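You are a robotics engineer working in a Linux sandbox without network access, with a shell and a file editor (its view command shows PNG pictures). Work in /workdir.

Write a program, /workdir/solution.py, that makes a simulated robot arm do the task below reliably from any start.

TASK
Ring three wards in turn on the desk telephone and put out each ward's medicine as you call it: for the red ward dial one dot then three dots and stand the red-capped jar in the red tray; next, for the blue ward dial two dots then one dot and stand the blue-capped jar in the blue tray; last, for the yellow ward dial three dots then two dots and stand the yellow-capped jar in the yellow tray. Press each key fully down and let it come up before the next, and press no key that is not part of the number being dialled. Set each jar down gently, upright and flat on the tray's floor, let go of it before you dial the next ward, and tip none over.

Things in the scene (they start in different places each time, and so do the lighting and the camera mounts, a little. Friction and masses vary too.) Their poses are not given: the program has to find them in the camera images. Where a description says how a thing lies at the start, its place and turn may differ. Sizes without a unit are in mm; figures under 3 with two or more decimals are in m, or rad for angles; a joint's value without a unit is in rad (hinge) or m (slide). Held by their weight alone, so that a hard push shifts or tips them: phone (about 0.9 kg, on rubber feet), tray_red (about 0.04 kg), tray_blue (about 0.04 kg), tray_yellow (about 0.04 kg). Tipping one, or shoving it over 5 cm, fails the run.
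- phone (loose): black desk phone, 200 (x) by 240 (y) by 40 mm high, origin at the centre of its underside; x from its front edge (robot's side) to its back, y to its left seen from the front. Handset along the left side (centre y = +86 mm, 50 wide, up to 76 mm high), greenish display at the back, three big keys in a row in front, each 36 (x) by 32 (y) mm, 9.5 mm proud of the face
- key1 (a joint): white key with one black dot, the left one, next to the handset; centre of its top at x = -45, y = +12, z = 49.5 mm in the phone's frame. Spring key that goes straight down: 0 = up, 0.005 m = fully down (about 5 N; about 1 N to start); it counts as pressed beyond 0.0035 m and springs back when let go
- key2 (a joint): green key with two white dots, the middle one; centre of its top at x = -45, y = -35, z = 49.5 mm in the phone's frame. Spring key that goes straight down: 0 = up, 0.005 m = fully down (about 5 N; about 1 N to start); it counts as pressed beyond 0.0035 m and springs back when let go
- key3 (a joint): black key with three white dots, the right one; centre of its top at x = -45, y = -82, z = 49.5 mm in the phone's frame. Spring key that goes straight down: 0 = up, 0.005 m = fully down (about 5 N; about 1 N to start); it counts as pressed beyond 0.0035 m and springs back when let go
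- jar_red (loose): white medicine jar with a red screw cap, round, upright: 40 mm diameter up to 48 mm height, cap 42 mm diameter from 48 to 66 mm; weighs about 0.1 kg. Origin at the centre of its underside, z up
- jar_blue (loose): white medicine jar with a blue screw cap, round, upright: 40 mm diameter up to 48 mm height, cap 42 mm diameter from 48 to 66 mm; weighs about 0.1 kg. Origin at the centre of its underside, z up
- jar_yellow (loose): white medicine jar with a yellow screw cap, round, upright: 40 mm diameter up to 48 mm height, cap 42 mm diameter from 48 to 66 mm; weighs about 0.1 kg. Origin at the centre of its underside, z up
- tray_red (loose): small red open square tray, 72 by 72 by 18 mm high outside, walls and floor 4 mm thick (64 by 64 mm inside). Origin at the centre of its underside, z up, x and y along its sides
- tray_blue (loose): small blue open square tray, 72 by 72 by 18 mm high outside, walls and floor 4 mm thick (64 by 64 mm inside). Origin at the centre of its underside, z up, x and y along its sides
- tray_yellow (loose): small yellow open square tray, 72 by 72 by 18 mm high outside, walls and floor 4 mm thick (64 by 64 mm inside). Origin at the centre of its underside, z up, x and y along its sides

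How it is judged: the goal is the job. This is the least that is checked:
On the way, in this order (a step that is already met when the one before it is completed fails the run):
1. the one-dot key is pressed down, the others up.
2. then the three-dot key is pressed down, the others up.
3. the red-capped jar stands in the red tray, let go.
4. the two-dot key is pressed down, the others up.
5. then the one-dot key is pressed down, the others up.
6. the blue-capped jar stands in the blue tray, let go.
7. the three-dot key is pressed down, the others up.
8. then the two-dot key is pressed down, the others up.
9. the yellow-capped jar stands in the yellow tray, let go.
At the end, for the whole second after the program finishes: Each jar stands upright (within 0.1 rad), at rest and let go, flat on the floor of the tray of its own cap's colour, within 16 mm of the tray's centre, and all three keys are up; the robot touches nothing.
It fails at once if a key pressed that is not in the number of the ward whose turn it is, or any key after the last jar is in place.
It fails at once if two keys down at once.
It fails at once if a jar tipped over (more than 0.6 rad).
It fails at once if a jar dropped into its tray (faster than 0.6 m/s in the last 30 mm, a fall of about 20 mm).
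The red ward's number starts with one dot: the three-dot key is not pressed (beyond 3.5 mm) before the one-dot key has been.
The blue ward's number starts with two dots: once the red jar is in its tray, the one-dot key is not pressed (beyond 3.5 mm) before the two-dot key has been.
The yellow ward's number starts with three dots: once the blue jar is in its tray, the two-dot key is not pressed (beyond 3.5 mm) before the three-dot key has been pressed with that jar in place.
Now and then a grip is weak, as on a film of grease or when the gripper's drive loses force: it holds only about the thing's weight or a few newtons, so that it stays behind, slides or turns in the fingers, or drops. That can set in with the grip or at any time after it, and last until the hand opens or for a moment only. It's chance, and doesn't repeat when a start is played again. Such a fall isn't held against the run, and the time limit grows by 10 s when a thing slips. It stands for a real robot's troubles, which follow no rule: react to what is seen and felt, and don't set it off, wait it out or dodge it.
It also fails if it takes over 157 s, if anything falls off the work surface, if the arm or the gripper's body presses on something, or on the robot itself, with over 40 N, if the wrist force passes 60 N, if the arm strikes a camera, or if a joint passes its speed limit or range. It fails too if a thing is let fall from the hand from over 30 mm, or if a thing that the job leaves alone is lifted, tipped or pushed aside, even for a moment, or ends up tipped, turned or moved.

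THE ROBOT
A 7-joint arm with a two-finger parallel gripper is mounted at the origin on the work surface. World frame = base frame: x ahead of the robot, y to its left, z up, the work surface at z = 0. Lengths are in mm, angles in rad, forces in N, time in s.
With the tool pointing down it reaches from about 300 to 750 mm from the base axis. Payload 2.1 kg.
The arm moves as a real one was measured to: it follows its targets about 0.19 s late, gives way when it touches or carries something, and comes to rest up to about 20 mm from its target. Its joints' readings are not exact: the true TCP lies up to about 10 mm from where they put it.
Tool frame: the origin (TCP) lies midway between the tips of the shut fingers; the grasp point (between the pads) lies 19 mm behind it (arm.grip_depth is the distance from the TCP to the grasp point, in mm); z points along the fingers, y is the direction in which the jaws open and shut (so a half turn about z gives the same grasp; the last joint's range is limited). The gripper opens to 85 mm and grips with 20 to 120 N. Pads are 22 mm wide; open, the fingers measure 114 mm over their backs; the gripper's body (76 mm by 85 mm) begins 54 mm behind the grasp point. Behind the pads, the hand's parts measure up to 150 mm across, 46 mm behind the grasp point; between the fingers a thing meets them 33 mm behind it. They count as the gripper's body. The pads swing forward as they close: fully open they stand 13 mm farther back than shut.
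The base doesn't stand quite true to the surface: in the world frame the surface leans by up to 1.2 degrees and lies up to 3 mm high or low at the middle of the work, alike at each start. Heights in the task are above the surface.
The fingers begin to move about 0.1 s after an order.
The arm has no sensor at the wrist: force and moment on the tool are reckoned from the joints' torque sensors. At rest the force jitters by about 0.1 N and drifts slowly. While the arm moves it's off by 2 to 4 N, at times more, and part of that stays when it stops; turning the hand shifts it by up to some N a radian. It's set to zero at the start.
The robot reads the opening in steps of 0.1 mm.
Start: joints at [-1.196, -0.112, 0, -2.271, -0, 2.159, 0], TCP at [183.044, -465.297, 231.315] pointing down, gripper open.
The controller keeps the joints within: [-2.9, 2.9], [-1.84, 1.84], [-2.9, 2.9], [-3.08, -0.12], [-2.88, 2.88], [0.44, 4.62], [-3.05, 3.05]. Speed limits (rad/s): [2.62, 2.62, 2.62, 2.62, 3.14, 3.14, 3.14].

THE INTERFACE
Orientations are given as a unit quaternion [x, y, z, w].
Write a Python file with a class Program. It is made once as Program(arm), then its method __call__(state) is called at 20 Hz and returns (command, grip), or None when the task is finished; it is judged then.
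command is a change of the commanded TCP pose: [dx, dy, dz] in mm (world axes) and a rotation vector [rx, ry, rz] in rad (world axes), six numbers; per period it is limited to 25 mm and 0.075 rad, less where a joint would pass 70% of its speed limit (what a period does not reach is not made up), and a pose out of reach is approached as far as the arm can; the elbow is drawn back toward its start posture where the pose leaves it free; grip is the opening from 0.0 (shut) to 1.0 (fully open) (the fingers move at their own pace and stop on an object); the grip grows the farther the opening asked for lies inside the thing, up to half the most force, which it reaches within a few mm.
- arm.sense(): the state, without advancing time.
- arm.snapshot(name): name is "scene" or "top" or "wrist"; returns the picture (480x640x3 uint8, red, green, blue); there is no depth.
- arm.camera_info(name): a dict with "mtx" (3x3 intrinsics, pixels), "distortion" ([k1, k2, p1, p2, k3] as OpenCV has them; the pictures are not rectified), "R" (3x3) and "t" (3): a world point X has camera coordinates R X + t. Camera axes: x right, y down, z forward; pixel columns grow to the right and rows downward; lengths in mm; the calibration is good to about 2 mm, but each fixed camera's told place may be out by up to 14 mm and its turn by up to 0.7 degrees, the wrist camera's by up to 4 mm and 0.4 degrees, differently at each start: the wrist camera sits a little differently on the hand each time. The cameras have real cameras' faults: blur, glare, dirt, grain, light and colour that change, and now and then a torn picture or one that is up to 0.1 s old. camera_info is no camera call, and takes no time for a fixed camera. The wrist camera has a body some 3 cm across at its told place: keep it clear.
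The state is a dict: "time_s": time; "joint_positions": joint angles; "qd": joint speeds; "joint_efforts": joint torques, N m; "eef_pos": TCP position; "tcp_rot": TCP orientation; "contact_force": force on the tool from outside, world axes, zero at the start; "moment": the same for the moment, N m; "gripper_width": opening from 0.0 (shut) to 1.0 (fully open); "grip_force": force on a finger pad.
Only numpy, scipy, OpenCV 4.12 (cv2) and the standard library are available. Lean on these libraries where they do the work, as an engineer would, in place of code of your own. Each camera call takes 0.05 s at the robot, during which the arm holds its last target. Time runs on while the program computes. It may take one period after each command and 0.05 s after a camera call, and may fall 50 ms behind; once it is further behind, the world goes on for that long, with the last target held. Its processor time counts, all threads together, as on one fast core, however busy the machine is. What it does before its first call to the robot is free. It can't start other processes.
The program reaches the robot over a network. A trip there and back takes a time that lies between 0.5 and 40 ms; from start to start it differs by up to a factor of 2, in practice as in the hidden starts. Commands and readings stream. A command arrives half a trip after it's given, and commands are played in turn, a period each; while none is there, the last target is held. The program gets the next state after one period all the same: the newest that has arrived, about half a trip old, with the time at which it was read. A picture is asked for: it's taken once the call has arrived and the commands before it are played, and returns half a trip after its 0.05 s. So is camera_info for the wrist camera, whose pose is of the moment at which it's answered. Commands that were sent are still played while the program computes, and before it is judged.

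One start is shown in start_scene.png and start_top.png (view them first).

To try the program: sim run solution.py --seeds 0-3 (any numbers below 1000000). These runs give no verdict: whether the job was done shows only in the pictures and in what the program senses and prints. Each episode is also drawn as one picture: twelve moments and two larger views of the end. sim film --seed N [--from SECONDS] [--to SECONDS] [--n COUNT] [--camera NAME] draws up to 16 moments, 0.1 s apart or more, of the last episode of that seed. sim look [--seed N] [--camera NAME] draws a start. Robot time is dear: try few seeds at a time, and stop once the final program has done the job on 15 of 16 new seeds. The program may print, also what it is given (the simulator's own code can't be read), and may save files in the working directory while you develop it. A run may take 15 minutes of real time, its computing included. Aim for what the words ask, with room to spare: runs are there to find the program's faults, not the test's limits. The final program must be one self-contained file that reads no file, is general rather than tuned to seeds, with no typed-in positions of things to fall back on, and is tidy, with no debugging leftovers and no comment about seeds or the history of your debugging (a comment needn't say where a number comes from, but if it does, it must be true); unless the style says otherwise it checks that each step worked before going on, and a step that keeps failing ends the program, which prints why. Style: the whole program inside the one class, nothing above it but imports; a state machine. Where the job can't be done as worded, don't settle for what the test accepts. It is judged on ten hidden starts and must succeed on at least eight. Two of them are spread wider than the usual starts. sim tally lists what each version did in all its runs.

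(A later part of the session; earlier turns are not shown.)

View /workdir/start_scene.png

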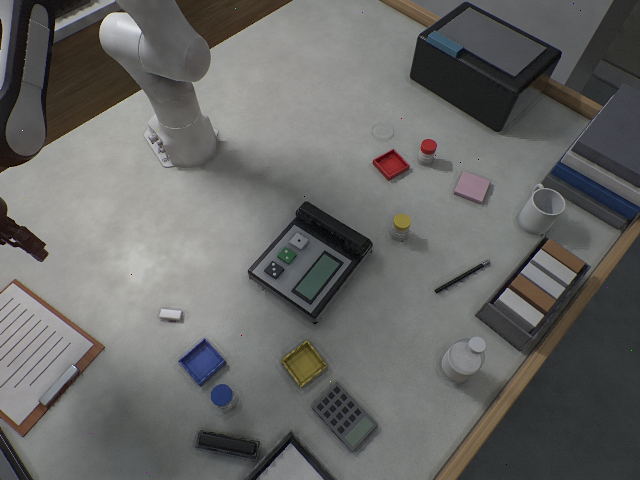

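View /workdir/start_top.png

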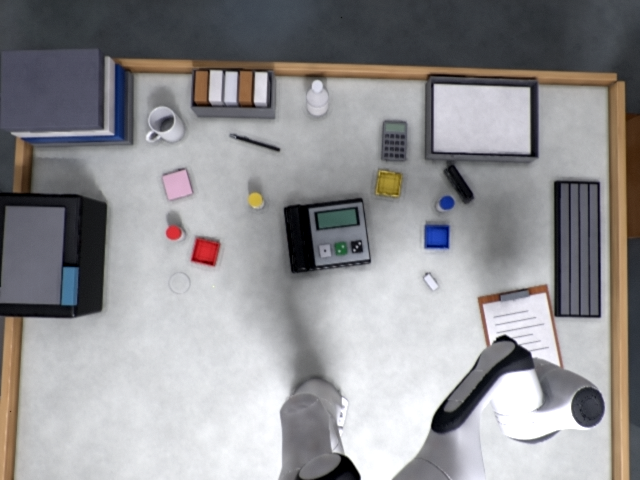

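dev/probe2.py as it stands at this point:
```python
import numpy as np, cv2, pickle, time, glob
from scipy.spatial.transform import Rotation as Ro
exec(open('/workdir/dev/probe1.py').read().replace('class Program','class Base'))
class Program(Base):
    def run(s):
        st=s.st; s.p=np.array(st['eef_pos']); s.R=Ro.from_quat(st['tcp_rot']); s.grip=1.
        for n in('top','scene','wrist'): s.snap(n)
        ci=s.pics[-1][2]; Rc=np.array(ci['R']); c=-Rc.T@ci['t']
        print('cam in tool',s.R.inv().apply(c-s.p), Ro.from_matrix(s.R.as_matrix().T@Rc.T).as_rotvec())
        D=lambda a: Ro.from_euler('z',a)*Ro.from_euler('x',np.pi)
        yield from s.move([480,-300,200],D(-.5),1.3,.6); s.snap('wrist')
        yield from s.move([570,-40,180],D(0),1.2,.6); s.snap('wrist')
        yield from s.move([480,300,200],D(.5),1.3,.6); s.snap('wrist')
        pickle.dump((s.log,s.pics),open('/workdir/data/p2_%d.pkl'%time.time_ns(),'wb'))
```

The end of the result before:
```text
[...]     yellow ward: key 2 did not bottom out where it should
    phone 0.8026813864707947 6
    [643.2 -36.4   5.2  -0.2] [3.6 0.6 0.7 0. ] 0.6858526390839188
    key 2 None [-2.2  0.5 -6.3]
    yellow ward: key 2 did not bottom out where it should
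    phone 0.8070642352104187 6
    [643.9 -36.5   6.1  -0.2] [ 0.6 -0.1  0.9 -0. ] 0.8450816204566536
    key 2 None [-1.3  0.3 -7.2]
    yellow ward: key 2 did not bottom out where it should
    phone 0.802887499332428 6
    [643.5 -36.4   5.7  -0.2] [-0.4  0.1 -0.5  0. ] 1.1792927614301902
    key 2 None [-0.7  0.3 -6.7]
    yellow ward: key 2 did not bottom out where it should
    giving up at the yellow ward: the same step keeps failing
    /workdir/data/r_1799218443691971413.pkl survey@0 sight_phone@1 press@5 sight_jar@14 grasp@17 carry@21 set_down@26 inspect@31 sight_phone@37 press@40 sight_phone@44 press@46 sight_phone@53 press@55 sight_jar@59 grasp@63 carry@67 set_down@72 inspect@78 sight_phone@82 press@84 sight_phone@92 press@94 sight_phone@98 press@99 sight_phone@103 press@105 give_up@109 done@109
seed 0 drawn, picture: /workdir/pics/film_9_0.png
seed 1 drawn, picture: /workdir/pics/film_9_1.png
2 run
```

```bash
cd /workdir; cat > dev/tr.py <<'E'
import sys,pickle,numpy as np
np.set_printoptions(precision=1,suppress=True,linewidth=160,floatmode='fixed')
log,pics=pickle.load(open(sys.argv[1],'rb')); a,b=map(float,sys.argv[2:4]); k=int(sys.argv[4]) if len(sys.argv)>4 else 1
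for st,g,tr,gr,n in [l for l in log if a<=l[0]['time_s']<=b][::k]:
    print('%.2f'%st['time_s'],n,'z %.1f'%st['eef_pos'][2],'err',st['eef_pos']-g[:3],'trim',tr,'F',st['contact_force'],'w %.1f %.0f'%(st['gripper_width']*85,st['grip_force']))
E
cat > dev/pv.py <<'E'
import sys,pickle,numpy as np,cv2
log,pics=pickle.load(open(sys.argv[1],'rb')); a,b=map(float,sys.argv[2:4])
ims=[]
for n,im,ci,st,sn in pics:
    if a<=st['time_s']<=b:
        im=cv2.resize(im[...,::-1],(400,300),interpolation=cv2.INTER_AREA); cv2.putText(im,'%.1f %s'%(st['time_s'],sn),(5,18),0,.6,(0,0,255),2); ims.append(im)
ims=ims[:25]
while len(ims)%5: ims.append(ims[0]*0)
cv2.imwrite('m.png',np.vstack([np.hstack(ims[i:i+5]) for i in range(0,len(ims),5)]))
E
f=data/r_1799218443691971413.pkl; python3 dev/tr.py $f 5 14 2;  python3 dev/tr.py $f 27 32 2; python3 dev/tr.py $f 88 92 2; python3 dev/pv.py $f 2 60
```

View /workdir/m.png

```text
5.00 press z 136.3 err [ 6.6 -7.9 19.6] trim [-7.0  1.8  9.2] F [ 1.5  3.9 -0.3] w 74.0 0
5.10 press z 135.0 err [  9.9 -14.4  35.9] trim [-7.0  1.8  9.2] F [3.5 4.8 1.4] w 60.0 0
5.20 press z 129.3 err [  8.7 -17.9  46.6] trim [-7.0  1.8  9.2] F [3.7 4.8 1.5] w 45.0 0
5.30 press z 118.1 err [  5.0 -15.7  45.0] trim [-7.0  1.8  9.2] F [1.8 4.4 2.0] w 29.4 0
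5.40 press z 102.7 err [-0.5 -9.0 31.7] trim [-6.3  1.8  9.2] F [2.8 4.2 1.9] w 13.5 0
5.50 press z 87.8 err [-5.5 -2.6 16.9] trim [-4.7  1.9  8.4] F [ 1.9  4.8 -0.9] w 0.3 0
5.60 press z 78.7 err [-8.0  0.5  7.8] trim [-3.1  1.8  6.9] F [-0.2  5.9 -0.8] w 0.0 0
5.70 press z 75.9 err [-7.8  0.6  5.0] trim [-1.6  1.6  5.5] F [1.4 4.8 0.4] w 0.0 0
5.80 press z 75.8 err [-7.3 -0.5  4.9] trim [-0.0  1.6  4.2] F [2.1 4.1 0.4] w 0.0 0
5.90 press z 75.8 err [-6.9 -1.5  4.9] trim [1.5 1.9 2.9] F [1.3 5.1 0.3] w 0.0 0
6.00 press z 75.6 err [-6.7 -1.8  4.7] trim [3.1 2.4 1.7] F [0.3 5.0 0.6] w 0.0 0
6.10 press z 75.0 err [-6.4 -1.6  4.1] trim [4.7 2.9 0.6] F [1.4 5.3 0.2] w 0.0 0
6.20 press z 74.0 err [-5.6 -1.0  3.1] trim [ 6.2  3.1 -0.3] F [0.1 5.4 0.2] w 0.0 0
6.30 press z 72.8 err [-4.3 -0.3  1.9] trim [ 7.4  3.3 -0.8] F [ 0.1  5.7 -0.3] w 0.0 0
6.40 press z 71.6 err [-2.9  0.1  0.7] trim [ 8.2  3.3 -1.1] F [0.1 5.0 0.6] w 0.0 0
6.50 press z 70.7 err [-1.4  0.4 -0.2] trim [ 8.7  3.2 -1.1] F [2.5 4.4 0.0] w 0.0 0
6.60 press z 70.1 err [-0.1  0.5 -0.9] trim [ 8.8  3.0 -0.9] F [ 3.0  5.2 -0.1] w 0.0 0
6.70 press z 69.7 err [ 0.9  0.4 -1.2] trim [ 8.6  2.9 -0.6] F [2.0 5.3 0.7] w 0.0 0
6.80 press z 69.7 err [ 1.5  0.3 -1.2] trim [ 8.3  2.8 -0.3] F [2.7 5.2 0.4] w 0.0 0
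6.90 press z 69.8 err [ 1.7  0.2 -1.1] trim [ 7.8  2.8 -0.0] F [2.5 5.6 0.1] w 0.0 0
7.00 press z 69.8 err [1.8 0.1 0.2] trim [7.3 2.7 0.1] F [3.2 5.7 0.5] w 0.0 0
7.10 press z 69.8 err [1.8 0.1 2.7] trim [6.9 2.7 0.1] F [2.9 5.2 0.4] w 0.0 0
7.20 press z 69.7 err [1.7 0.1 5.0] trim [6.4 2.7 0.1] F [2.6 4.8 0.5] w 0.0 0
7.30 press z 69.0 err [1.5 0.1 6.8] trim [6.0 2.7 0.1] F [2.0 4.8 0.3] w 0.0 0
7.40 press z 67.2 err [1.4 0.0 7.6] trim [5.6 2.7 0.1] F [2.3 4.5 0.9] w 0.0 0
7.50 press z 64.7 err [1.4 0.1 7.6] trim [5.3 2.6 0.1] F [1.3 5.5 0.8] w 0.0 0
7.60 press z 61.9 err [1.4 0.1 7.3] trim [4.9 2.6 0.1] F [2.3 5.2 0.3] w 0.0 0
7.70 press z 59.1 err [1.4 0.1 7.0] trim [4.5 2.6 0.1] F [3.2 4.8 0.8] w 0.0 0
7.80 press z 56.5 err [1.4 0.1 6.8] trim [4.2 2.6 0.1] F [3.0 4.8 1.4] w 0.0 0
7.90 press z 54.0 err [1.4 0.1 6.8] trim [3.8 2.6 0.1] F [2.7 4.4 0.5] w 0.0 0
8.00 press z 51.9 err [1.4 0.1 7.2] trim [3.5 2.5 0.1] F [3.1 3.9 2.9] w 0.0 1
8.10 press z 50.8 err [1.4 0.1 8.7] trim [3.1 2.5 0.1] F [1.9 4.4 4.1] w 0.0 1
8.20 press z 50.2 err [ 1.4  0.1 10.5] trim [2.7 2.5 0.1] F [1.8 5.0 4.7] w 0.0 2
8.30 press z 49.3 err [ 1.5  0.1 12.1] trim [2.3 2.5 0.1] F [0.9 4.3 5.3] w 0.0 2
8.40 press z 48.1 err [ 1.5  0.1 13.4] trim [1.9 2.5 0.1] F [0.5 4.8 5.8] w 0.0 2
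8.50 press z 47.7 err [ 1.5  0.0 15.5] trim [1.6 2.4 0.1] F [-1.3  4.9 10.6] w 0.0 5
8.60 press z 47.6 err [ 1.5  0.1 18.0] trim [1.2 2.4 0.1] F [-1.8  4.9 11.0] w 0.0 5
8.70 press z 47.5 err [ 1.4  0.1 17.8] trim [1.2 2.4 0.1] F [-2.7  4.7 13.2] w 0.0 6
8.80 press z 47.4 err [ 1.4  0.1 17.4] trim [1.2 2.4 0.1] F [-3.1  5.1 14.3] w 0.0 7
8.90 press z 47.4 err [ 1.4  0.1 11.9] trim [1.2 2.4 0.1] F [-3.3  5.0 15.0] w 0.0 7
9.00 press z 47.5 err [ 1.4  0.1 -1.0] trim [1.2 2.4 0.1] F [-3.2  5.0 14.6] w 0.0 7
9.10 press z 47.8 err [  1.6   0.1 -14.4] trim [1.2 2.4 0.1] F [-2.6  4.4  9.0] w 0.0 4
9.20 press z 48.5 err [  1.9   0.1 -21.1] trim [1.2 2.4 0.1] F [-2.1  4.5  5.3] w 0.0 2
9.30 press z 52.0 err [  3.4   0.2 -18.9] trim [1.2 2.4 0.1] F [0.2 6.2 0.6] w 0.0 1
9.40 press z 57.6 err [  6.0   0.3 -13.3] trim [1.2 2.4 0.1] F [ 1.3  5.1 -1.2] w 0.0 0
9.50 press z 62.0 err [ 7.8  0.3 -8.9] trim [1.2 2.4 0.1] F [2.9 4.1 0.4] w 0.0 0
9.60 press z 64.0 err [ 8.9  2.2 -6.9] trim [-0.4  2.4  1.7] F [2.3 5.6 0.3] w 0.0 0
9.70 press z 64.1 err [11.0 11.9 -6.8] trim [-1.9  2.3  3.2] F [2.3 5.7 0.4] w 0.0 0
9.80 press z 64.1 err [14.7 28.4 -6.8] trim [-2.7  2.3  4.8] F [0.8 5.5 0.5] w 0.0 0
9.90 press z 64.5 err [18.0 42.7 -6.4] trim [-2.7  2.3  4.8] F [ 1.4  7.2 -0.6] w 0.0 0
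10.00 press z 65.4 err [19.4 50.1 -5.5] trim [-2.7  2.3  4.8] F [ 3.2  6.9 -0.3] w 0.0 0
10.10 press z 66.5 err [18.8 47.3 -4.4] trim [-2.7  2.3  4.8] F [2.3 5.9 0.3] w 0.0 0
10.20 press z 67.4 err [15.3 32.4 -3.5] trim [-2.7  2.3  4.8] F [ 2.9  5.4 -1.2] w 0.0 0
10.30 press z 67.9 err [10.6 12.9 -3.1] trim [-4.3  2.3  5.6] F [ 2.9  4.8 -1.2] w 0.0 0
10.40 press z 68.1 err [ 6.8 -0.8 -2.8] trim [-5.8  2.9  6.4] F [2.4 3.3 0.0] w 0.0 0
10.50 press z 68.2 err [ 4.6 -5.2 -2.7] trim [-7.1  4.2  7.1] F [3.6 5.8 0.8] w 0.0 0
10.60 press z 68.6 err [ 3.1 -4.5 -2.3] trim [-8.0  5.5  7.7] F [ 3.7  5.8 -0.9] w 0.0 0
10.70 press z 69.3 err [ 1.7 -3.2 -1.6] trim [-8.6  6.4  8.2] F [ 2.9  4.8 -0.8] w 0.0 0
10.80 press z 70.2 err [ 0.6 -2.0 -0.7] trim [-8.8  7.0  8.4] F [3.6 3.9 0.3] w 0.0 0
10.90 press z 71.0 err [-0.3 -0.9  0.1] trim [-8.7  7.3  8.4] F [ 4.0  4.6 -0.1] w 0.0 0
11.00 press z 71.6 err [-0.9 -0.1  1.9] trim [-8.5  7.3  8.4] F [ 3.5  4.8 -0.6] w 0.0 0
11.10 press z 71.9 err [-1.3  0.5  4.7] trim [-8.2  7.2  8.4] F [ 3.4  5.2 -0.9] w 0.0 0
11.20 press z 71.6 err [-1.6  0.7  7.0] trim [-7.8  7.1  8.4] F [ 3.2  4.3 -0.3] w 0.0 0
11.30 press z 70.9 err [-2.6  0.9  8.7] trim [-7.2  6.8  8.4] F [ 3.2  3.5 -0.9] w 0.0 0
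11.40 press z 70.0 err [-3.7  1.1 10.4] trim [-6.3  6.6  8.4] F [3.4 4.3 0.5] w 0.0 0
11.50 press z 69.2 err [-4.8  1.3 12.0] trim [-5.1  6.2  8.4] F [3.7 3.9 0.5] w 0.0 0
11.60 press z 68.5 err [-5.6  1.4 13.9] trim [-3.7  5.9  8.4] F [ 3.3  4.6 -0.1] w 0.0 0
11.70 press z 67.6 err [-6.1  1.5 15.4] trim [-2.2  5.5  8.4] F [ 2.7  4.0 -0.3] w 0.0 0
11.80 press z 65.7 err [-6.9  1.7 16.0] trim [-0.6  5.1  8.4] F [ 1.9  4.1 -0.5] w 0.0 0
11.90 press z 63.2 err [-7.3  1.7 16.0] trim [0.9 4.6 8.4] F [2.8 3.9 0.2] w 0.0 0
12.00 press z 60.4 err [-7.4  1.7 15.7] trim [2.5 4.2 8.4] F [2.8 4.0 0.2] w 0.0 0
12.10 press z 57.5 err [-7.4  1.7 15.3] trim [4.0 3.7 8.4] F [2.4 3.9 0.7] w 0.0 0
12.20 press z 54.8 err [-6.8  1.6 15.2] trim [5.6 3.3 8.4] F [1.8 4.9 1.2] w 0.0 0
12.30 press z 52.7 err [-6.7  1.5 15.5] trim [7.2 2.9 8.4] F [-0.2  4.8  4.4] w 0.0 1
12.40 press z 51.4 err [-6.6  1.5 16.7] trim [8.7 2.5 8.4] F [-1.4  4.3  4.4] w 0.0 2
12.50 press z 50.4 err [-6.5  1.5 18.2] trim [10.3  2.1  8.4] F [-2.6  5.0  6.3] w 0.0 2
12.60 press z 49.6 err [-6.4  1.4 19.9] trim [11.8  1.7  8.4] F [-6.4  5.8 11.6] w 0.0 5
12.70 press z 49.6 err [-5.9  1.4 21.2] trim [12.6  1.6  8.4] F [-5.7  6.0 10.9] w 0.0 4
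12.80 press z 49.5 err [-5.2  1.2 21.1] trim [12.6  1.6  8.4] F [-6.6  5.6 10.8] w 0.0 5
12.90 press z 49.5 err [-4.4  1.1 19.0] trim [12.6  1.6  8.4] F [-5.2  5.6 10.3] w 0.0 5
13.00 press z 49.6 err [-3.9  1.0  9.5] trim [12.6  1.6  8.4] F [-5.2  4.5 10.1] w 0.0 5
13.10 press z 49.8 err [-3.4  0.9 -4.7] trim [12.6  1.6  8.4] F [-3.6  4.9  5.5] w 0.0 3
13.20 press z 51.2 err [ -1.3   0.6 -15.1] trim [12.6  1.6  8.4] F [-3.3  5.8  3.7] w -0.0 2
13.30 press z 55.3 err [  4.1  -0.4 -15.3] trim [12.6  1.6  8.4] F [ 1.2  5.5 -0.6] w 0.0 0
13.40 press z 61.5 err [10.7 -1.5 -9.4] trim [12.6  1.6  8.4] F [2.3 3.5 0.1] w 0.0 0
13.50 press z 67.5 err [14.5 -2.2 -3.5] trim [12.6  1.6  8.4] F [2.3 5.6 1.1] w 0.0 0
13.60 sight_jar z 71.0 err [15.9 -2.4 -0.3] trim [11.8  1.9  8.4] F [ 2.5  4.4 -0.5] w 0.0 0
13.70 sight_jar z 72.0 err [15.9 -2.5 -4.7] trim [10.3  2.5  8.1] F [ 2.2  4.8 -0.9] w 0.0 0
13.80 sight_jar z 72.0 err [ 15.7  -2.4 -19.3] trim [8.7 3.1 8.1] F [ 2.9  4.9 -1.7] w 0.0 0
13.90 sight_jar z 73.3 err [ 15.1  -2.3 -37.4] trim [7.9 3.5 8.1] F [ 1.6  5.6 -2.7] w 0.0 0
14.00 sight_jar z 80.0 err [ 14.0  -1.9 -46.8] trim [7.9 3.5 8.1] F [ 2.6  4.6 -1.9] w 0.0 0
27.02 set_down z 118.5 err [-5.4 -0.8 43.3] trim [-0.1  3.6  5.8] F [1.9 3.4 0.9] w 39.8 60
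27.12 set_down z 104.0 err [-5.0 -0.9 42.1] trim [-0.1  3.6  5.8] F [ 2.0  1.9 -0.3] w 39.8 60
27.23 set_down z 87.4 err [-3.2 -2.0 32.0] trim [0.3 3.9 5.8] F [ 1.5  2.8 -1.1] w 39.8 60
27.32 set_down z 71.1 err [-1.9 -3.1 16.6] trim [0.9 4.6 5.8] F [2.2 2.0 0.1] w 39.8 60
27.43 set_down z 58.8 err [-1.7 -3.7  4.3] trim [1.3 5.5 5.6] F [ 2.4  2.5 -0.6] w 39.8 60
27.52 set_down z 52.8 err [-2.1 -3.7 -1.7] trim [1.8 6.5 5.9] F [ 0.9  2.0 -1.4] w 39.8 60
27.62 set_down z 52.4 err [-2.4 -3.0 -2.1] trim [2.4 7.4 6.5] F [ 1.7  2.0 -0.7] w 39.8 60
27.73 set_down z 54.0 err [-1.7 -1.3 -0.5] trim [2.9 7.8 6.7] F [ 1.8  2.2 -0.0] w 39.8 60
27.82 set_down z 55.7 err [-0.7  0.3  1.2] trim [3.2 7.8 6.5] F [ 1.7  2.2 -0.8] w 39.8 60
27.93 set_down z 56.8 err [0.0 1.2 2.3] trim [3.2 7.6 6.0] F [ 1.6  2.8 -1.8] w 39.8 60
28.02 set_down z 57.2 err [0.5 1.4 2.7] trim [3.1 7.2 5.3] F [ 1.9  2.5 -1.2] w 39.8 60
28.12 set_down z 57.2 err [0.6 1.2 2.7] trim [3.0 6.9 4.6] F [ 2.4  2.3 -1.4] w 39.8 60
28.23 set_down z 57.1 err [0.8 0.9 2.6] trim [2.8 6.6 3.9] F [ 2.7  2.1 -2.1] w 39.8 60
28.32 set_down z 56.8 err [0.9 0.7 2.3] trim [2.5 6.4 3.3] F [ 2.8  1.9 -1.7] w 39.8 60
28.43 set_down z 56.3 err [0.8 0.5 3.1] trim [2.3 6.3 3.0] F [ 2.3  1.2 -1.2] w 39.8 60
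28.52 set_down z 55.7 err [0.6 0.3 5.0] trim [2.1 6.2 3.0] F [ 2.0  1.7 -1.1] w 39.8 60
28.62 set_down z 54.8 err [0.3 0.1 6.5] trim [2.0 6.1 3.0] F [ 2.1  1.7 -1.2] w 39.8 60
28.73 set_down z 53.1 err [-0.3 -0.2  7.4] trim [2.1 6.2 3.0] F [ 1.9  2.7 -1.6] w 39.8 60
28.82 set_down z 50.8 err [-0.6 -0.5  7.6] trim [2.2 6.3 3.0] F [ 1.9  2.2 -1.0] w 39.8 60
28.93 set_down z 48.2 err [-0.8 -0.6  7.5] trim [2.4 6.4 3.0] F [ 2.1  3.1 -1.9] w 39.8 60
29.02 set_down z 45.4 err [-0.9 -0.6  7.2] trim [2.7 6.6 3.0] F [2.4 3.2 0.1] w 39.8 60
29.12 set_down z 42.7 err [-1.0 -0.7  6.9] trim [2.9 6.8 3.0] F [ 2.8  3.9 -1.3] w 39.8 60
29.23 set_down z 40.1 err [-1.0 -0.8  6.8] trim [3.2 7.0 3.0] F [ 2.0  2.5 -0.4] w 39.8 60
29.32 set_down z 37.6 err [-1.1 -0.9  6.8] trim [3.4 7.2 3.0] F [ 0.4  1.5 -0.4] w 39.8 60
29.43 set_down z 35.1 err [-1.1 -0.9  6.9] trim [3.7 7.4 3.0] F [ 1.4  1.7 -0.2] w 39.8 60
29.52 set_down z 32.6 err [-1.2 -1.0  6.9] trim [4.0 7.7 3.0] F [2.0 2.6 0.8] w 39.8 60
29.62 set_down z 30.6 err [-1.1 -1.1  7.3] trim [4.3 8.0 3.0] F [1.2 1.2 0.8] w 39.8 60
29.73 set_down z 30.5 err [-0.5 -1.0  9.8] trim [4.5 8.2 3.0] F [1.1 0.8 2.9] w 39.8 60
29.82 set_down z 30.5 err [-0.2 -0.7 12.2] trim [4.6 8.4 3.0] F [0.7 0.4 3.8] w 39.8 61
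29.93 set_down z 30.4 err [ 0.0 -0.4 13.0] trim [4.6 8.5 3.0] F [0.6 0.5 5.2] w 39.9 61
30.02 set_down z 30.3 err [ 0.2 -0.1  8.9] trim [4.6 8.5 3.0] F [-0.1 -0.2  6.4] w 39.9 61
30.12 set_down z 30.4 err [0.4 0.1 3.3] trim [4.6 8.5 3.0] F [-0.3  0.3  5.5] w 39.9 61
30.23 set_down z 30.5 err [0.4 0.3 1.2] trim [4.6 8.5 3.0] F [0.7 1.5 1.8] w 39.8 61
30.32 set_down z 30.7 err [0.4 0.5 1.3] trim [4.6 8.5 3.0] F [ 0.6  2.0 -0.3] w 39.8 60
30.43 set_down z 30.7 err [0.4 0.7 1.3] trim [4.6 8.5 3.0] F [ 1.5  2.4 -0.4] w 39.8 60
30.52 set_down z 30.7 err [0.4 0.7 1.3] trim [4.6 8.5 3.0] F [ 1.4  2.7 -0.4] w 39.8 60
30.62 set_down z 30.7 err [0.4 0.7 1.3] trim [4.6 8.5 3.0] F [ 1.3  2.6 -0.2] w 44.6 0
30.73 set_down z 31.0 err [0.6 1.0 1.6] trim [4.6 8.5 3.0] F [ 1.7  3.2 -0.1] w 59.1 0
30.82 set_down z 31.4 err [0.8 1.3 2.0] trim [4.6 8.5 3.0] F [2.2 2.8 0.0] w 69.9 0
30.93 set_down z 31.5 err [0.9 1.4 2.1] trim [4.6 8.5 3.0] F [ 2.1  2.6 -0.1] w 70.0 0
31.02 inspect z 31.5 err [0.9 1.4 0.1] trim [4.4 8.1 2.4] F [ 2.0  2.5 -0.2] w 70.0 0
31.12 inspect z 31.5 err [ 0.9  1.4 -9.9] trim [4.1 7.8 2.2] F [ 2.0  2.5 -0.1] w 70.0 0
31.23 inspect z 31.8 err [  1.2   1.5 -27.6] trim [3.8 7.4 2.2] F [ 1.6  2.1 -0.4] w 70.0 0
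31.32 inspect z 34.2 err [  3.1   3.1 -45.2] trim [3.8 7.4 2.2] F [ 0.5  1.4 -2.4] w 70.0 0
31.43 inspect z 42.1 err [  6.5   5.9 -57.3] trim [3.8 7.4 2.2] F [ 1.2  1.7 -1.2] w 70.0 0
31.52 inspect z 57.3 err [  8.8   7.6 -61.0] trim [3.8 7.4 2.2] F [ 0.6  2.1 -2.5] w 70.0 0
31.62 inspect z 78.4 err [ 10.1   8.7 -52.6] trim [3.8 7.4 2.2] F [ 1.4  1.7 -2.2] w 70.0 0
31.73 inspect z 101.3 err [ 10.6   9.2 -33.5] trim [3.1 6.6 2.2] F [ 0.8  1.8 -0.4] w 70.0 0
31.82 inspect z 120.9 err [ 10.5   9.1 -14.1] trim [1.5 5.1 2.2] F [1.7 2.0 1.6] w 70.0 0
31.93 inspect z 132.5 err [10.3  8.4 -2.5] trim [-0.1  3.5  2.7] F [ 2.3  2.3 -0.4] w 70.0 0
88.04 press z 64.0 err [ -0.4 -35.0  -4.0] trim [0.8 1.3 6.6] F [ 2.1  3.6 -1.0] w 0.0 0
88.14 press z 64.7 err [  1.5 -22.8  -3.2] trim [-0.6  1.3  7.4] F [1.6 4.0 0.2] w 0.0 0
88.24 press z 65.3 err [ 3.4 -8.8 -2.7] trim [-1.8  1.9  8.2] F [3.5 5.9 0.5] w 0.0 0
88.34 press z 65.9 err [ 4.2 -0.7 -2.1] trim [-2.9  2.2  8.8] F [ 2.4  5.6 -0.1] w 0.0 0
88.44 press z 66.6 err [ 4.3  1.0 -1.3] trim [-4.0  2.0  9.2] F [2.2 3.6 0.3] w 0.0 0
88.54 press z 67.5 err [ 4.2  0.6 -0.5] trim [-5.1  1.8  9.3] F [2.2 4.7 0.2] w 0.0 0
88.64 press z 68.3 err [4.2 0.2 0.3] trim [-6.2  1.7  9.3] F [ 2.3  5.3 -0.1] w 0.0 0
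88.74 press z 68.8 err [ 4.1 -0.1  0.8] trim [-7.3  1.7  9.1] F [2.2 5.5 0.2] w 0.0 0
88.84 press z 69.1 err [ 4.0 -0.4  1.1] trim [-8.4  1.8  8.9] F [2.1 5.1 0.0] w 0.0 0
88.94 press z 69.0 err [ 3.3 -0.6  1.0] trim [-9.3  2.0  8.6] F [2.2 4.7 0.6] w 0.0 0
89.04 press z 68.6 err [ 2.1 -0.6  0.7] trim [-9.9  2.1  8.4] F [ 2.4  5.0 -0.0] w 0.0 0
89.14 press z 68.3 err [ 0.8 -0.6  0.4] trim [-10.2   2.3   8.3] F [2.1 4.8 0.7] w 0.0 0
89.24 press z 68.2 err [-0.3 -0.5  1.4] trim [-10.2   2.4   8.2] F [2.1 4.9 0.7] w 0.0 0
89.34 press z 68.1 err [-1.0 -0.4  3.9] trim [-10.0   2.6   8.2] F [3.1 4.6 1.2] w 0.0 0
89.44 press z 67.8 err [-1.6 -0.4  6.1] trim [-9.6  2.7  8.2] F [2.4 5.1 1.5] w 0.0 0
89.54 press z 67.0 err [-2.6 -0.3  7.8] trim [-9.0  2.7  8.2] F [2.6 5.3 0.8] w 0.0 0
89.64 press z 66.1 err [-3.8 -0.2  9.4] trim [-8.1  2.8  8.2] F [3.9 5.2 0.2] w 0.0 0
89.74 press z 65.3 err [-4.9 -0.1 11.0] trim [-6.9  2.8  8.2] F [3.1 4.9 0.8] w 0.0 0
89.84 press z 64.6 err [-5.8 -0.0 12.9] trim [-5.4  2.8  8.2] F [1.9 5.8 0.3] w 0.0 0
89.94 press z 63.9 err [-6.3  0.0 14.6] trim [-3.9  2.8  8.2] F [2.4 5.6 0.5] w 0.0 0
90.04 press z 62.3 err [-7.0  0.1 15.5] trim [-2.3  2.8  8.2] F [2.5 5.2 0.6] w 0.0 0
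90.14 press z 59.9 err [-8.0  0.3 15.7] trim [-0.7  2.7  8.2] F [ 1.6  4.6 -0.5] w 0.0 0
90.24 press z 57.2 err [-8.4  0.4 15.5] trim [0.8 2.6 8.2] F [1.8 5.1 0.5] w 0.0 0
90.34 press z 54.4 err [-8.5  0.5 15.2] trim [2.4 2.5 8.2] F [1.5 4.0 0.0] w 0.0 0
90.44 press z 52.1 err [-8.4  0.5 15.4] trim [3.9 2.4 8.2] F [1.6 4.5 2.7] w 0.0 1
90.54 press z 50.9 err [-8.3  0.4 16.6] trim [5.5 2.3 8.2] F [-0.1  4.7  3.8] w 0.0 2
90.64 press z 49.8 err [-8.2  0.4 18.1] trim [7.1 2.2 8.2] F [-0.2  5.0  4.1] w 0.0 2
90.74 press z 48.7 err [-8.2  0.4 19.4] trim [8.6 2.1 8.2] F [-2.4  5.3  8.0] w 0.0 5
90.84 press z 48.7 err [-8.0  0.4 21.9] trim [10.2  2.0  8.2] F [-4.5  5.8  8.9] w 0.0 4
90.94 press z 48.6 err [-8.0  0.3 24.4] trim [11.7  1.9  8.2] F [-5.0  5.7  9.8] w 0.0 5
91.04 press z 48.5 err [-7.9  0.3 25.5] trim [12.5  1.8  8.2] F [-6.7  6.3 11.7] w 0.0 6
91.14 press z 48.5 err [-7.6  0.3 25.5] trim [12.5  1.8  8.2] F [-5.8  5.8 12.3] w 0.0 6
91.24 press z 48.5 err [-6.3  0.1 23.4] trim [12.5  1.8  8.2] F [-6.6  6.2 13.1] w 0.0 6
91.34 press z 48.5 err [-5.3 -0.0 13.9] trim [12.5  1.8  8.2] F [-5.4  6.5 13.1] w 0.0 6
91.44 press z 48.7 err [-4.6 -0.1 -0.5] trim [12.5  1.8  8.2] F [-4.7  5.8  9.5] w 0.0 4
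91.54 press z 49.6 err [ -2.9  -0.2 -12.5] trim [12.5  1.8  8.2] F [-2.4  5.6  4.4] w 0.0 2
91.64 press z 53.2 err [  1.9  -0.4 -14.3] trim [12.5  1.8  8.2] F [1.0 5.3 0.8] w 0.0 1
91.74 press z 59.1 err [ 8.8 -0.8 -8.8] trim [12.5  1.8  8.2] F [ 2.1  3.9 -0.5] w 0.0 0
91.84 press z 64.7 err [13.7 -1.0 -3.3] trim [12.5  1.8  8.2] F [2.7 5.4 0.9] w 0.0 0
91.94 press z 67.9 err [15.7 -1.1 -0.1] trim [12.5  1.8  8.2] F [ 2.4  5.5 -0.1] w 0.0 0
```

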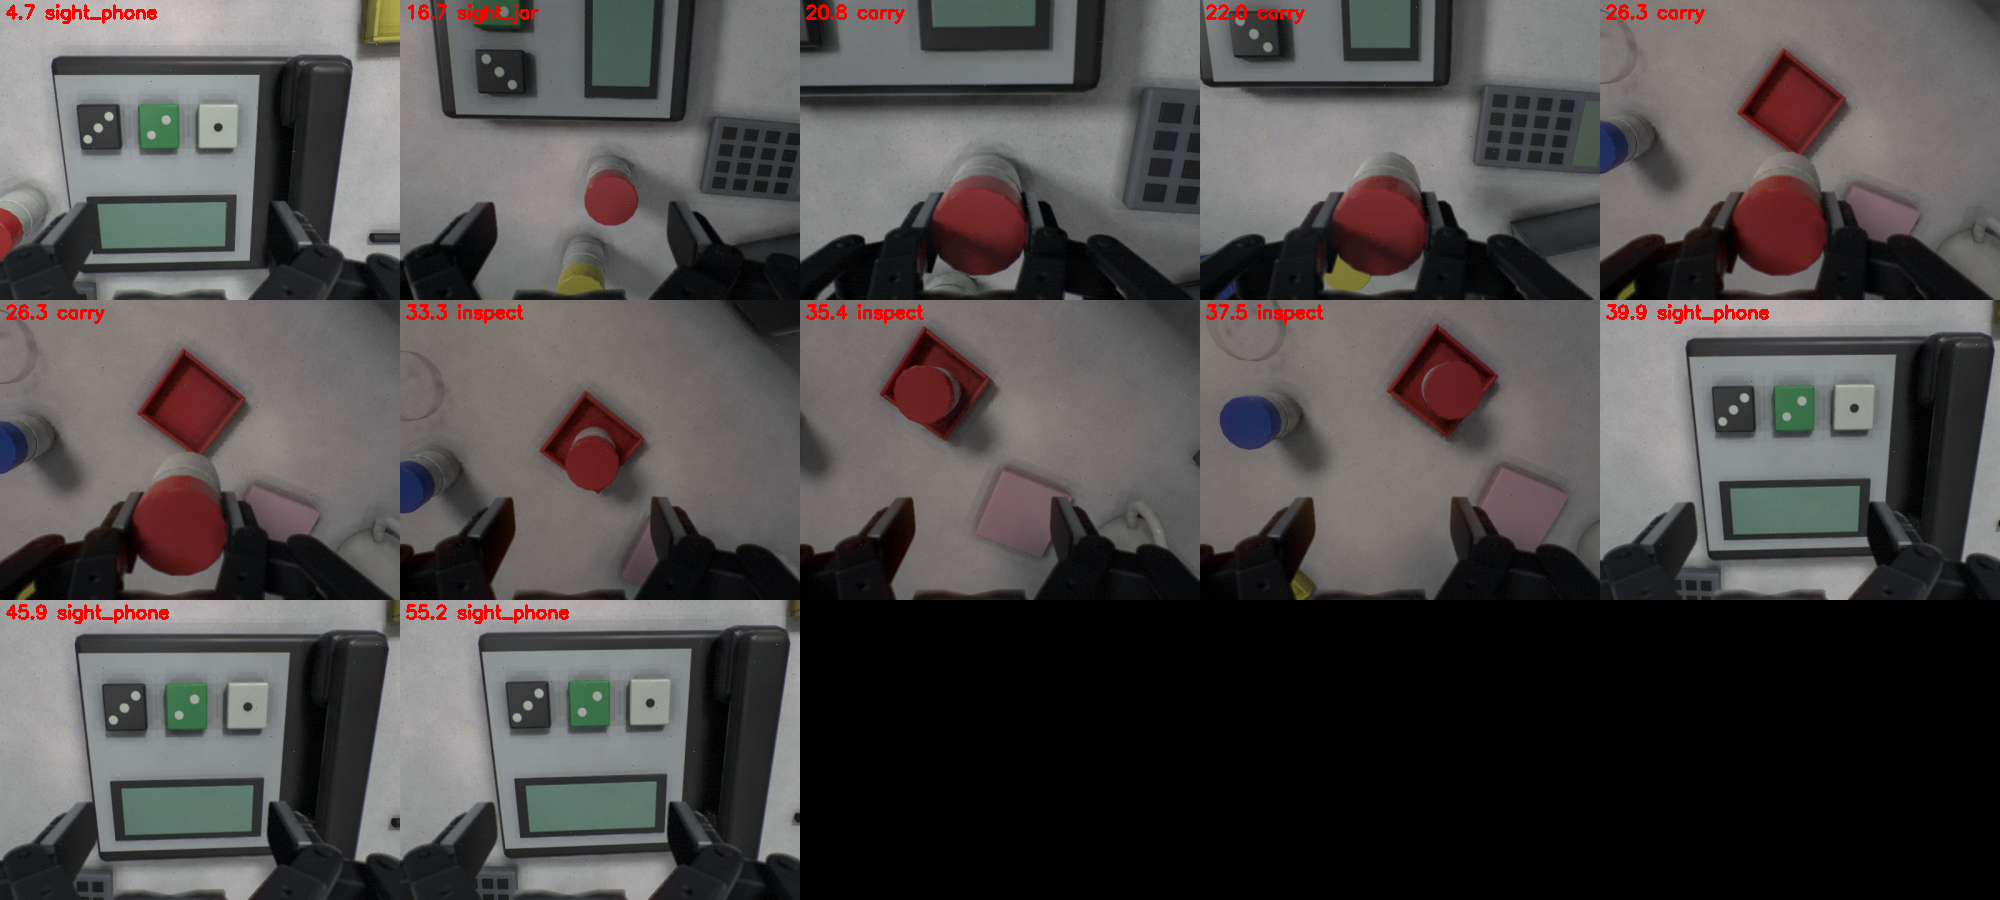

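```bash
cd /workdir; cat > dev/fr.py <<'E'
import sys,pickle,glob,numpy as np
from scipy.spatial.transform import Rotation as Ro
np.set_printoptions(precision=4,suppress=True,linewidth=160)
DH=[(0,333,0),(0,0,-1),(0,316,1),(82.5,0,1),(-82.5,384,-1),(0,0,1),(88,0,1)]
def fk(q):
    T=np.eye(4); o=[];z=[]
    for (a,d,al),t in zip(DH,q):
        A=np.eye(4); A[:3,:3]=Ro.from_euler('XZ',[al*np.pi/2,t]).as_matrix(); A[:3,3]=[a,0,0]+d*A[:3,2]; T=T@A; o.append(T[:3,3]); z.append(T[:3,2])
    return T,np.array(o),np.array(z)
for f in sorted(glob.glob('data/r_*'))[-2:]:
    log,_=pickle.load(open(f,'rb'))
    print([ (lambda T:T[:3,:3].T@(l[0]['eef_pos']-T[:3,3]))(fk(l[0]['joint_positions'])[0]) for l in log[::600]])
    X=[];Y=[];s=np.zeros(7);S=[]
    q=np.array([l[0]['joint_positions'] for l in log]); G=np.array([l[1] for l in log]); C=G[:,:3]+np.array([l[2] for l in log])
    for i in range(8,len(log)):
        st=log[i][0]; s=np.clip(s+(q[i]-q[i-1])/0.002,-1,1)
        if np.abs(C[i]-C[i-8]).max()>11 or np.abs(G[i,3]-G[i-8,3])>.005 or st['contact_force'][2]>2.5 or np.abs(st['qd']).max()<0.01: continue
        T,o,z=fk(q[i]); J=np.vstack([np.cross(z,st['eef_pos']-o).T,z.T*300])
        e=np.r_[C[i-5]-st['eef_pos'],300*(Ro.from_euler('ZYX',[G[i-5,3],0,np.pi])*Ro.from_quat(st['tcp_rot']).inv()).as_rotvec()]
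        X.append(np.c_[J*s,J]);Y.append(e)
    X=np.vstack(X);Y=np.hstack(Y); d=np.linalg.lstsq(X,Y,rcond=1e-4)[0]; print(len(Y)//6,d[:7],d[7:],Y.reshape(-1,6).std(0),(Y-X@d).reshape(-1,6).std(0))
E
python3 dev/fr.py
```

```text
[array([  0. ,  -0. , 280.4]), array([ -0. ,  -0. , 280.4]), array([ -0. ,  -0. , 280.4]), array([  0. ,  -0. , 280.4])]
859 [-0.0017  0.0024 -0.0028  0.003   0.0067  0.0109  0.0089] [-0.0019 -0.0054  0.0021  0.0018  0.0039 -0.0057 -0.0051] [4.341  3.5339 3.0484 2.941  3.7251 3.7465] [3.4499 2.7031 2.9228 1.954  2.2937 2.5039]
[array([  0. ,  -0. , 280.4]), array([ -0. ,  -0. , 280.4])]
514 [ 0.0023  0.002  -0.0005  0.0033  0.0059  0.0086  0.0103] [ 0.0076 -0.0072 -0.0075 -0.      0.0037 -0.0069  0.0015] [4.1386 3.3667 3.0177 3.205  3.6886 3.9702] [4.1632 2.1816 2.9127 2.1816 2.7242 3.0567]
```

```bash
cd /workdir; cat > dev/probe3.py <<'E'
import numpy as np, cv2, pickle, time, glob
from scipy.spatial.transform import Rotation as Ro
exec(open('/workdir/dev/probe1.py').read().replace('class Program','class Base'))
class Program(Base):
    def run(s):
        st=s.st; s.p=np.array(st['eef_pos']); s.R=Ro.from_quat(st['tcp_rot']); s.grip=1.
        D=lambda a: Ro.from_euler('z',a)*Ro.from_euler('x',np.pi)
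        for c,a in (([450,-300,180],-.5),([620,30,170],0)):
            c=np.array(c,float)
            yield from s.move(c,D(a),1.6,.7)
            for d,b in (([0,0,-50],0),([0,0,0],0),([40,0,0],.2),([0,0,0],0),([0,40,0],0),([0,0,0],0),([-30,-30,-40],-.2),([0,0,0],0)):
                yield from s.move(c+d,D(a+b),.7,.7)
        pickle.dump((s.log,s.pics),open('/workdir/data/p3_%d.pkl'%time.time_ns(),'wb'))
E
sim run dev/probe3.py --seeds 2-3 | head -24; cat > dev/fr2.py <<'E'
exec(open('dev/fr.py').read().split('for f in')[0])
for f in sorted(glob.glob('data/p3_*')):
    log,_=pickle.load(open(f,'rb'))
    X=[];Y=[];s=np.zeros(7)
    q=np.array([l[0]['joint_positions'] for l in log]); C=np.array([l[1] for l in log])
    for i in range(1,len(log)-1):
        st=log[i][0]; T,o,z=fk(q[i]); J=np.vstack([np.cross(z,st['eef_pos']-o).T,z.T*300])
        dx=np.r_[C[i]-C[i-1],300*(Ro.from_quat(log[i][2])*Ro.from_quat(log[i-1][2]).inv()).as_rotvec()]
        s=np.clip(s+np.linalg.pinv(J)@dx/0.005,-1,1)
        if i<12 or np.abs(C[i]-C[i-12]).max()>1e-6 or np.abs(C[i+1]-C[i]).max()==0: continue
        e=np.r_[C[i]-st['eef_pos'],300*(Ro.from_quat(log[i][2])*Ro.from_quat(st['tcp_rot']).inv()).as_rotvec()]
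        X.append(np.c_[J*s,J]);Y.append(e); print(s.round(1),np.linalg.pinv(J)@e)
    X=np.vstack(X);Y=np.hstack(Y); d=np.linalg.lstsq(X,Y,rcond=1e-4)[0]; print(len(Y)//6,d[:7],d[7:],Y.reshape(-1,6).std(0),(Y-X@d).reshape(-1,6).std(0))
E
python3 dev/fr2.py
```

```text
seed 2: ran (28.31 s)
  peaks (forces smoothed over 0.04 s; joint_speed as a share of its limit): {'wrist_N': 1.57, 'joint_speed': 0.19}
  printed:
    [ 450. -300.  180.] [-4.7  5.1 -1.4] [ 0.013  0.002 -0.024] [-0.4  0.8 -0.3] [-0.79  0.06  0.2  -2.21 -0.    2.26 -0.06]
    [ 450. -300.  130.] [-0.4  2.3 -2.9] [ 0.018  0.006 -0.019] [ 1.4 -0.2  1.5] [-0.71  0.16  0.12 -2.23 -0.01  2.37 -0.06]
    [ 450. -300.  180.] [ 3.1 -2.8 -4.7] [-0.01  -0.01  -0.018] [ 1.7  0.4 -0.1] [-0.67  0.08  0.08 -2.2  -0.01  2.29 -0.06]
    [ 490. -300.  180.] [-0.8  0.7 -3.2] [-0.007 -0.015 -0.02 ] [ 0.2  0.6 -0.4] [-0.62  0.15  0.07 -2.09 -0.01  2.27 -0.22]
    [ 450. -300.  180.] [ 3.6 -6.5 -5.2] [-0.003  0.008  0.024] [-0.1  0.3 -1.2] [-0.61  0.1   0.02 -2.17 -0.01  2.26 -0.11]
    [ 450. -260.  180.] [ 1.5 -5.2 -4.2] [0.003 0.018 0.024] [ 1.1 -0.5 -0.7] [-0.56  0.04  0.03 -2.24 -0.01  2.26 -0.05]
    [ 450. -300.  180.] [-5.1  3.5 -1.4] [-0.005  0.008 -0.015] [ 0.6  0.4 -0.7] [-0.57  0.06 -0.01 -2.21 -0.01  2.27 -0.06]
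    [ 420. -330.  140.] [-2.8 -2.  -1.5] [0.002 0.017 0.024] [1.3 0.3 0.3] [-0.62  0.13 -0.05 -2.24 -0.    2.35  0.01]
    [ 450. -300.  180.] [ 3.  -2.2 -6. ] [-0.009 -0.01  -0.019] [-0.4 -0.3 -0.4] [-0.6   0.08  0.01 -2.2  -0.    2.29 -0.07]
    [620.  30. 170.] [-1.1 -0.2 -3.4] [ 0.009 -0.016  0.007] [-1.1  2.5  0.4] [-0.13  0.3   0.19 -1.92 -0.06  2.23  0.08]
    [620.  30. 120.] [-1.5 -2.5 -4. ] [-0.005  0.013  0.007] [-0.7  0.9 -0.9] [-0.06  0.39  0.11 -1.92 -0.06  2.29  0.08]
    [620.  30. 170.] [ 4.5 -2.3 -5. ] [-0.009 -0.016 -0.006] [-0.1  2.7  0.6] [-0.02  0.31  0.07 -1.9  -0.04  2.23  0.08]
    [660.  30. 170.] [-0.9 -1.9 -3.3] [-0.006 -0.017 -0.017] [-0.8  2.1 -1. ] [-0.01  0.41  0.06 -1.75 -0.04  2.17 -0.12]
    [620.  30. 170.] [ 4.5 -3.3 -5.1] [-0.006  0.015  0.024] [ 0.2  2.4 -0.8] [ 0.03  0.33  0.02 -1.86 -0.01  2.18  0.03]
    [620.  70. 170.] [ 1.5 -2.  -5.1] [-0.007  0.014  0.023] [-0.1  0.3  0.1] [ 0.09  0.33  0.02 -1.86 -0.01  2.18  0.1 ]
    [620.  30. 170.] [ 4.6 -2.3 -5. ] [-0.016  0.014 -0.015] [0.3 2.2 0.9] [ 0.06  0.33 -0.01 -1.86 -0.01  2.18  0.07]
    [590.   0. 130.] [ 4.7 -3.  -5.5] [-0.012  0.015  0.025] [-0.6  0.6 -0.4] [ 0.04  0.31 -0.05 -2.02  0.    2.31  0.17]
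    [620.  30. 170.] [ 1.3  0.2 -3.7] [ 0.004 -0.016 -0.022] [-1.4 -0.8 -0.6] [ 0.04  0.3   0.   -1.91  0.    2.23  0.07]
seed 3: ran (28.31 s)
  peaks (forces smoothed over 0.04 s; joint_speed as a share of its limit): {'wrist_N': 1.57, 'joint_speed': 0.19}
  printed:
[ 1.  1.  1.  1. -1.  1. -1.] [ 0.001   0.0112  0.0003  0.0162 -0.0161  0.0031 -0.0123]
[ 1.   1.   0.8 -1.  -1.   1.   1. ] [ 0.0015 -0.0094 -0.0007 -0.0081 -0.0153  0.0133 -0.0068]
[ 0.5 -1.   1.   1.   1.  -1.  -0.9] [-0.001  -0.0097  0.0012  0.0047  0.0046 -0.0281 -0.0209]
[ 1.   1.   1.   1.  -0.6 -1.  -1. ] [-0.0005  0.0091  0.0012  0.026  -0.003  -0.0337 -0.0175]
[-0.9 -1.  -1.  -1.   1.   1.   1. ] [ 0.0021 -0.0285  0.0014 -0.0241  0.0093  0.0002  0.022 ]
[ 1.  -1.   1.  -1.   0.7  1.   1. ] [ 0.0023 -0.028   0.002  -0.0275  0.0096  0.0162  0.0218]
[-1.   1.  -1.   1.   0.4 -1.  -1. ] [-0.0029  0.0118 -0.0006  0.0181  0.0112 -0.0015 -0.026 ]
[-1.  1. -1. -1.  1.  1.  1.] [ 0.0015 -0.0086  0.0013 -0.0107  0.0121  0.0162  0.0188]
[ 1. -1.  1.  1. -1. -1. -1.] [-0.0013 -0.0108  0.0008  0.0068  0.0031 -0.0308 -0.0217]
[ 1.  1.  1.  1. -1. -1.  1.] [ 0.0076  0.0096 -0.003   0.0278 -0.0117 -0.0349  0.0176]
[ 1.   1.  -0.2 -1.  -1.   1.   1. ] [ 0.0006 -0.01    0.0016 -0.0074  0.005   0.0108  0.0063]
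[ 0.2 -1.   0.9  1.   1.  -1.  -0.6] [-0.0033 -0.0086  0.0046  0.0049  0.0119 -0.0285 -0.0121]
[-1.  1.  1.  1. -1. -1. -1.] [-0.0035  0.011   0.0051  0.0299  0.0061 -0.0353 -0.0199]
[ 1. -1. -1. -1.  1.  1.  1.] [ 0.0032 -0.0294  0.0002 -0.0337  0.0077  0.0197  0.0237]
[ 1.   0.2  1.   0.8 -0.4  0.3  1. ] [ 0.0017 -0.0202 -0.0005 -0.0199  0.0076  0.0143  0.0204]
[-1. -1. -1. -1.  1.  1. -1.] [-0.0072 -0.0296  0.0064 -0.0339  0.0158  0.0193 -0.0254]
[-1. -1. -1. -1.  1.  1.  1.] [ 0.0002 -0.0299  0.0011 -0.0328  0.0142  0.0171  0.0161]
17 [0.0002 0.001  0.0003 0.0041 0.009  0.0108 0.0161] [-0.0203 -0.01    0.0225 -0.004  -0.0015 -0.0053  0.0012] [3.1655 2.8518 1.4346 2.672  3.8925 5.8177] [3.3893 2.4711 1.5844 1.6124 2.3263 2.3121]
[ 1.  1.  1.  1. -1.  1. -1.] [ 0.001   0.0112  0.0003  0.0162 -0.0161  0.0031 -0.0123]
[ 1.   1.   0.7 -1.  -1.   1.   1. ] [ 0.0015 -0.0094 -0.0007 -0.0081 -0.0153  0.0133 -0.0069]
[ 0.5 -1.   1.   1.   1.  -1.  -0.8] [-0.001  -0.0097  0.0012  0.0047  0.0046 -0.0281 -0.0209]
[ 1.   1.   1.   1.  -0.6 -1.  -1. ] [-0.0005  0.0091  0.0012  0.026  -0.003  -0.0337 -0.0176]
[-0.9 -1.  -1.  -1.   1.   1.   1. ] [ 0.0021 -0.0285  0.0014 -0.0241  0.0092  0.0002  0.022 ]
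[ 1.  -1.   1.  -1.   0.7  1.   1. ] [ 0.0023 -0.028   0.002  -0.0274  0.0096  0.0161  0.0218]
[-1.   1.  -1.   1.   0.4 -1.  -1. ] [-0.0029  0.0119 -0.0006  0.0181  0.0111 -0.0015 -0.026 ]
[-1.  1. -1. -1.  1.  1.  1.] [ 0.0016 -0.0086  0.0013 -0.0107  0.0121  0.0162  0.0187]
[ 1. -1.  1.  1. -1. -1. -1.] [-0.0013 -0.0108  0.0008  0.0068  0.0031 -0.0308 -0.0217]
[ 1.  1.  1.  1. -1. -1.  1.] [ 0.0075  0.0095 -0.003   0.0278 -0.0115 -0.0349  0.0175]
[ 1.   1.  -0.2 -1.  -1.   1.   1. ] [ 0.0005 -0.01    0.0017 -0.0074  0.0051  0.0108  0.0062]
[ 0.2 -1.   0.9  1.   1.  -1.  -0.6] [-0.0033 -0.0086  0.0046  0.0049  0.0118 -0.0285 -0.0122]
[-1.  1.  1.  1. -1. -1. -1.] [-0.0035  0.011   0.0051  0.0299  0.0061 -0.0353 -0.02  ]
[ 1. -1. -1. -1.  1.  1.  1.] [ 0.0032 -0.0294  0.0001 -0.0337  0.0076  0.0197  0.0237]
[ 1.   0.2  1.   0.8 -0.4  0.3  1. ] [ 0.0017 -0.0202 -0.0005 -0.0198  0.0076  0.0143  0.0204]
[-1. -1. -1. -1.  1.  1. -1.] [-0.0071 -0.0296  0.0064 -0.0338  0.0158  0.0193 -0.0255]
[-1. -1. -1. -1.  1.  1.  1.] [ 0.0002 -0.0299  0.0011 -0.0328  0.0142  0.0171  0.016 ]
17 [0.0002 0.001  0.0003 0.0041 0.009  0.0108 0.0161] [-0.0205 -0.01    0.0228 -0.004  -0.0015 -0.0052  0.0012] [3.1674 2.8503 1.4315 2.6673 3.8922 5.8162] [3.3897 2.4693 1.5832 1.609  2.3231 2.3161]
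```

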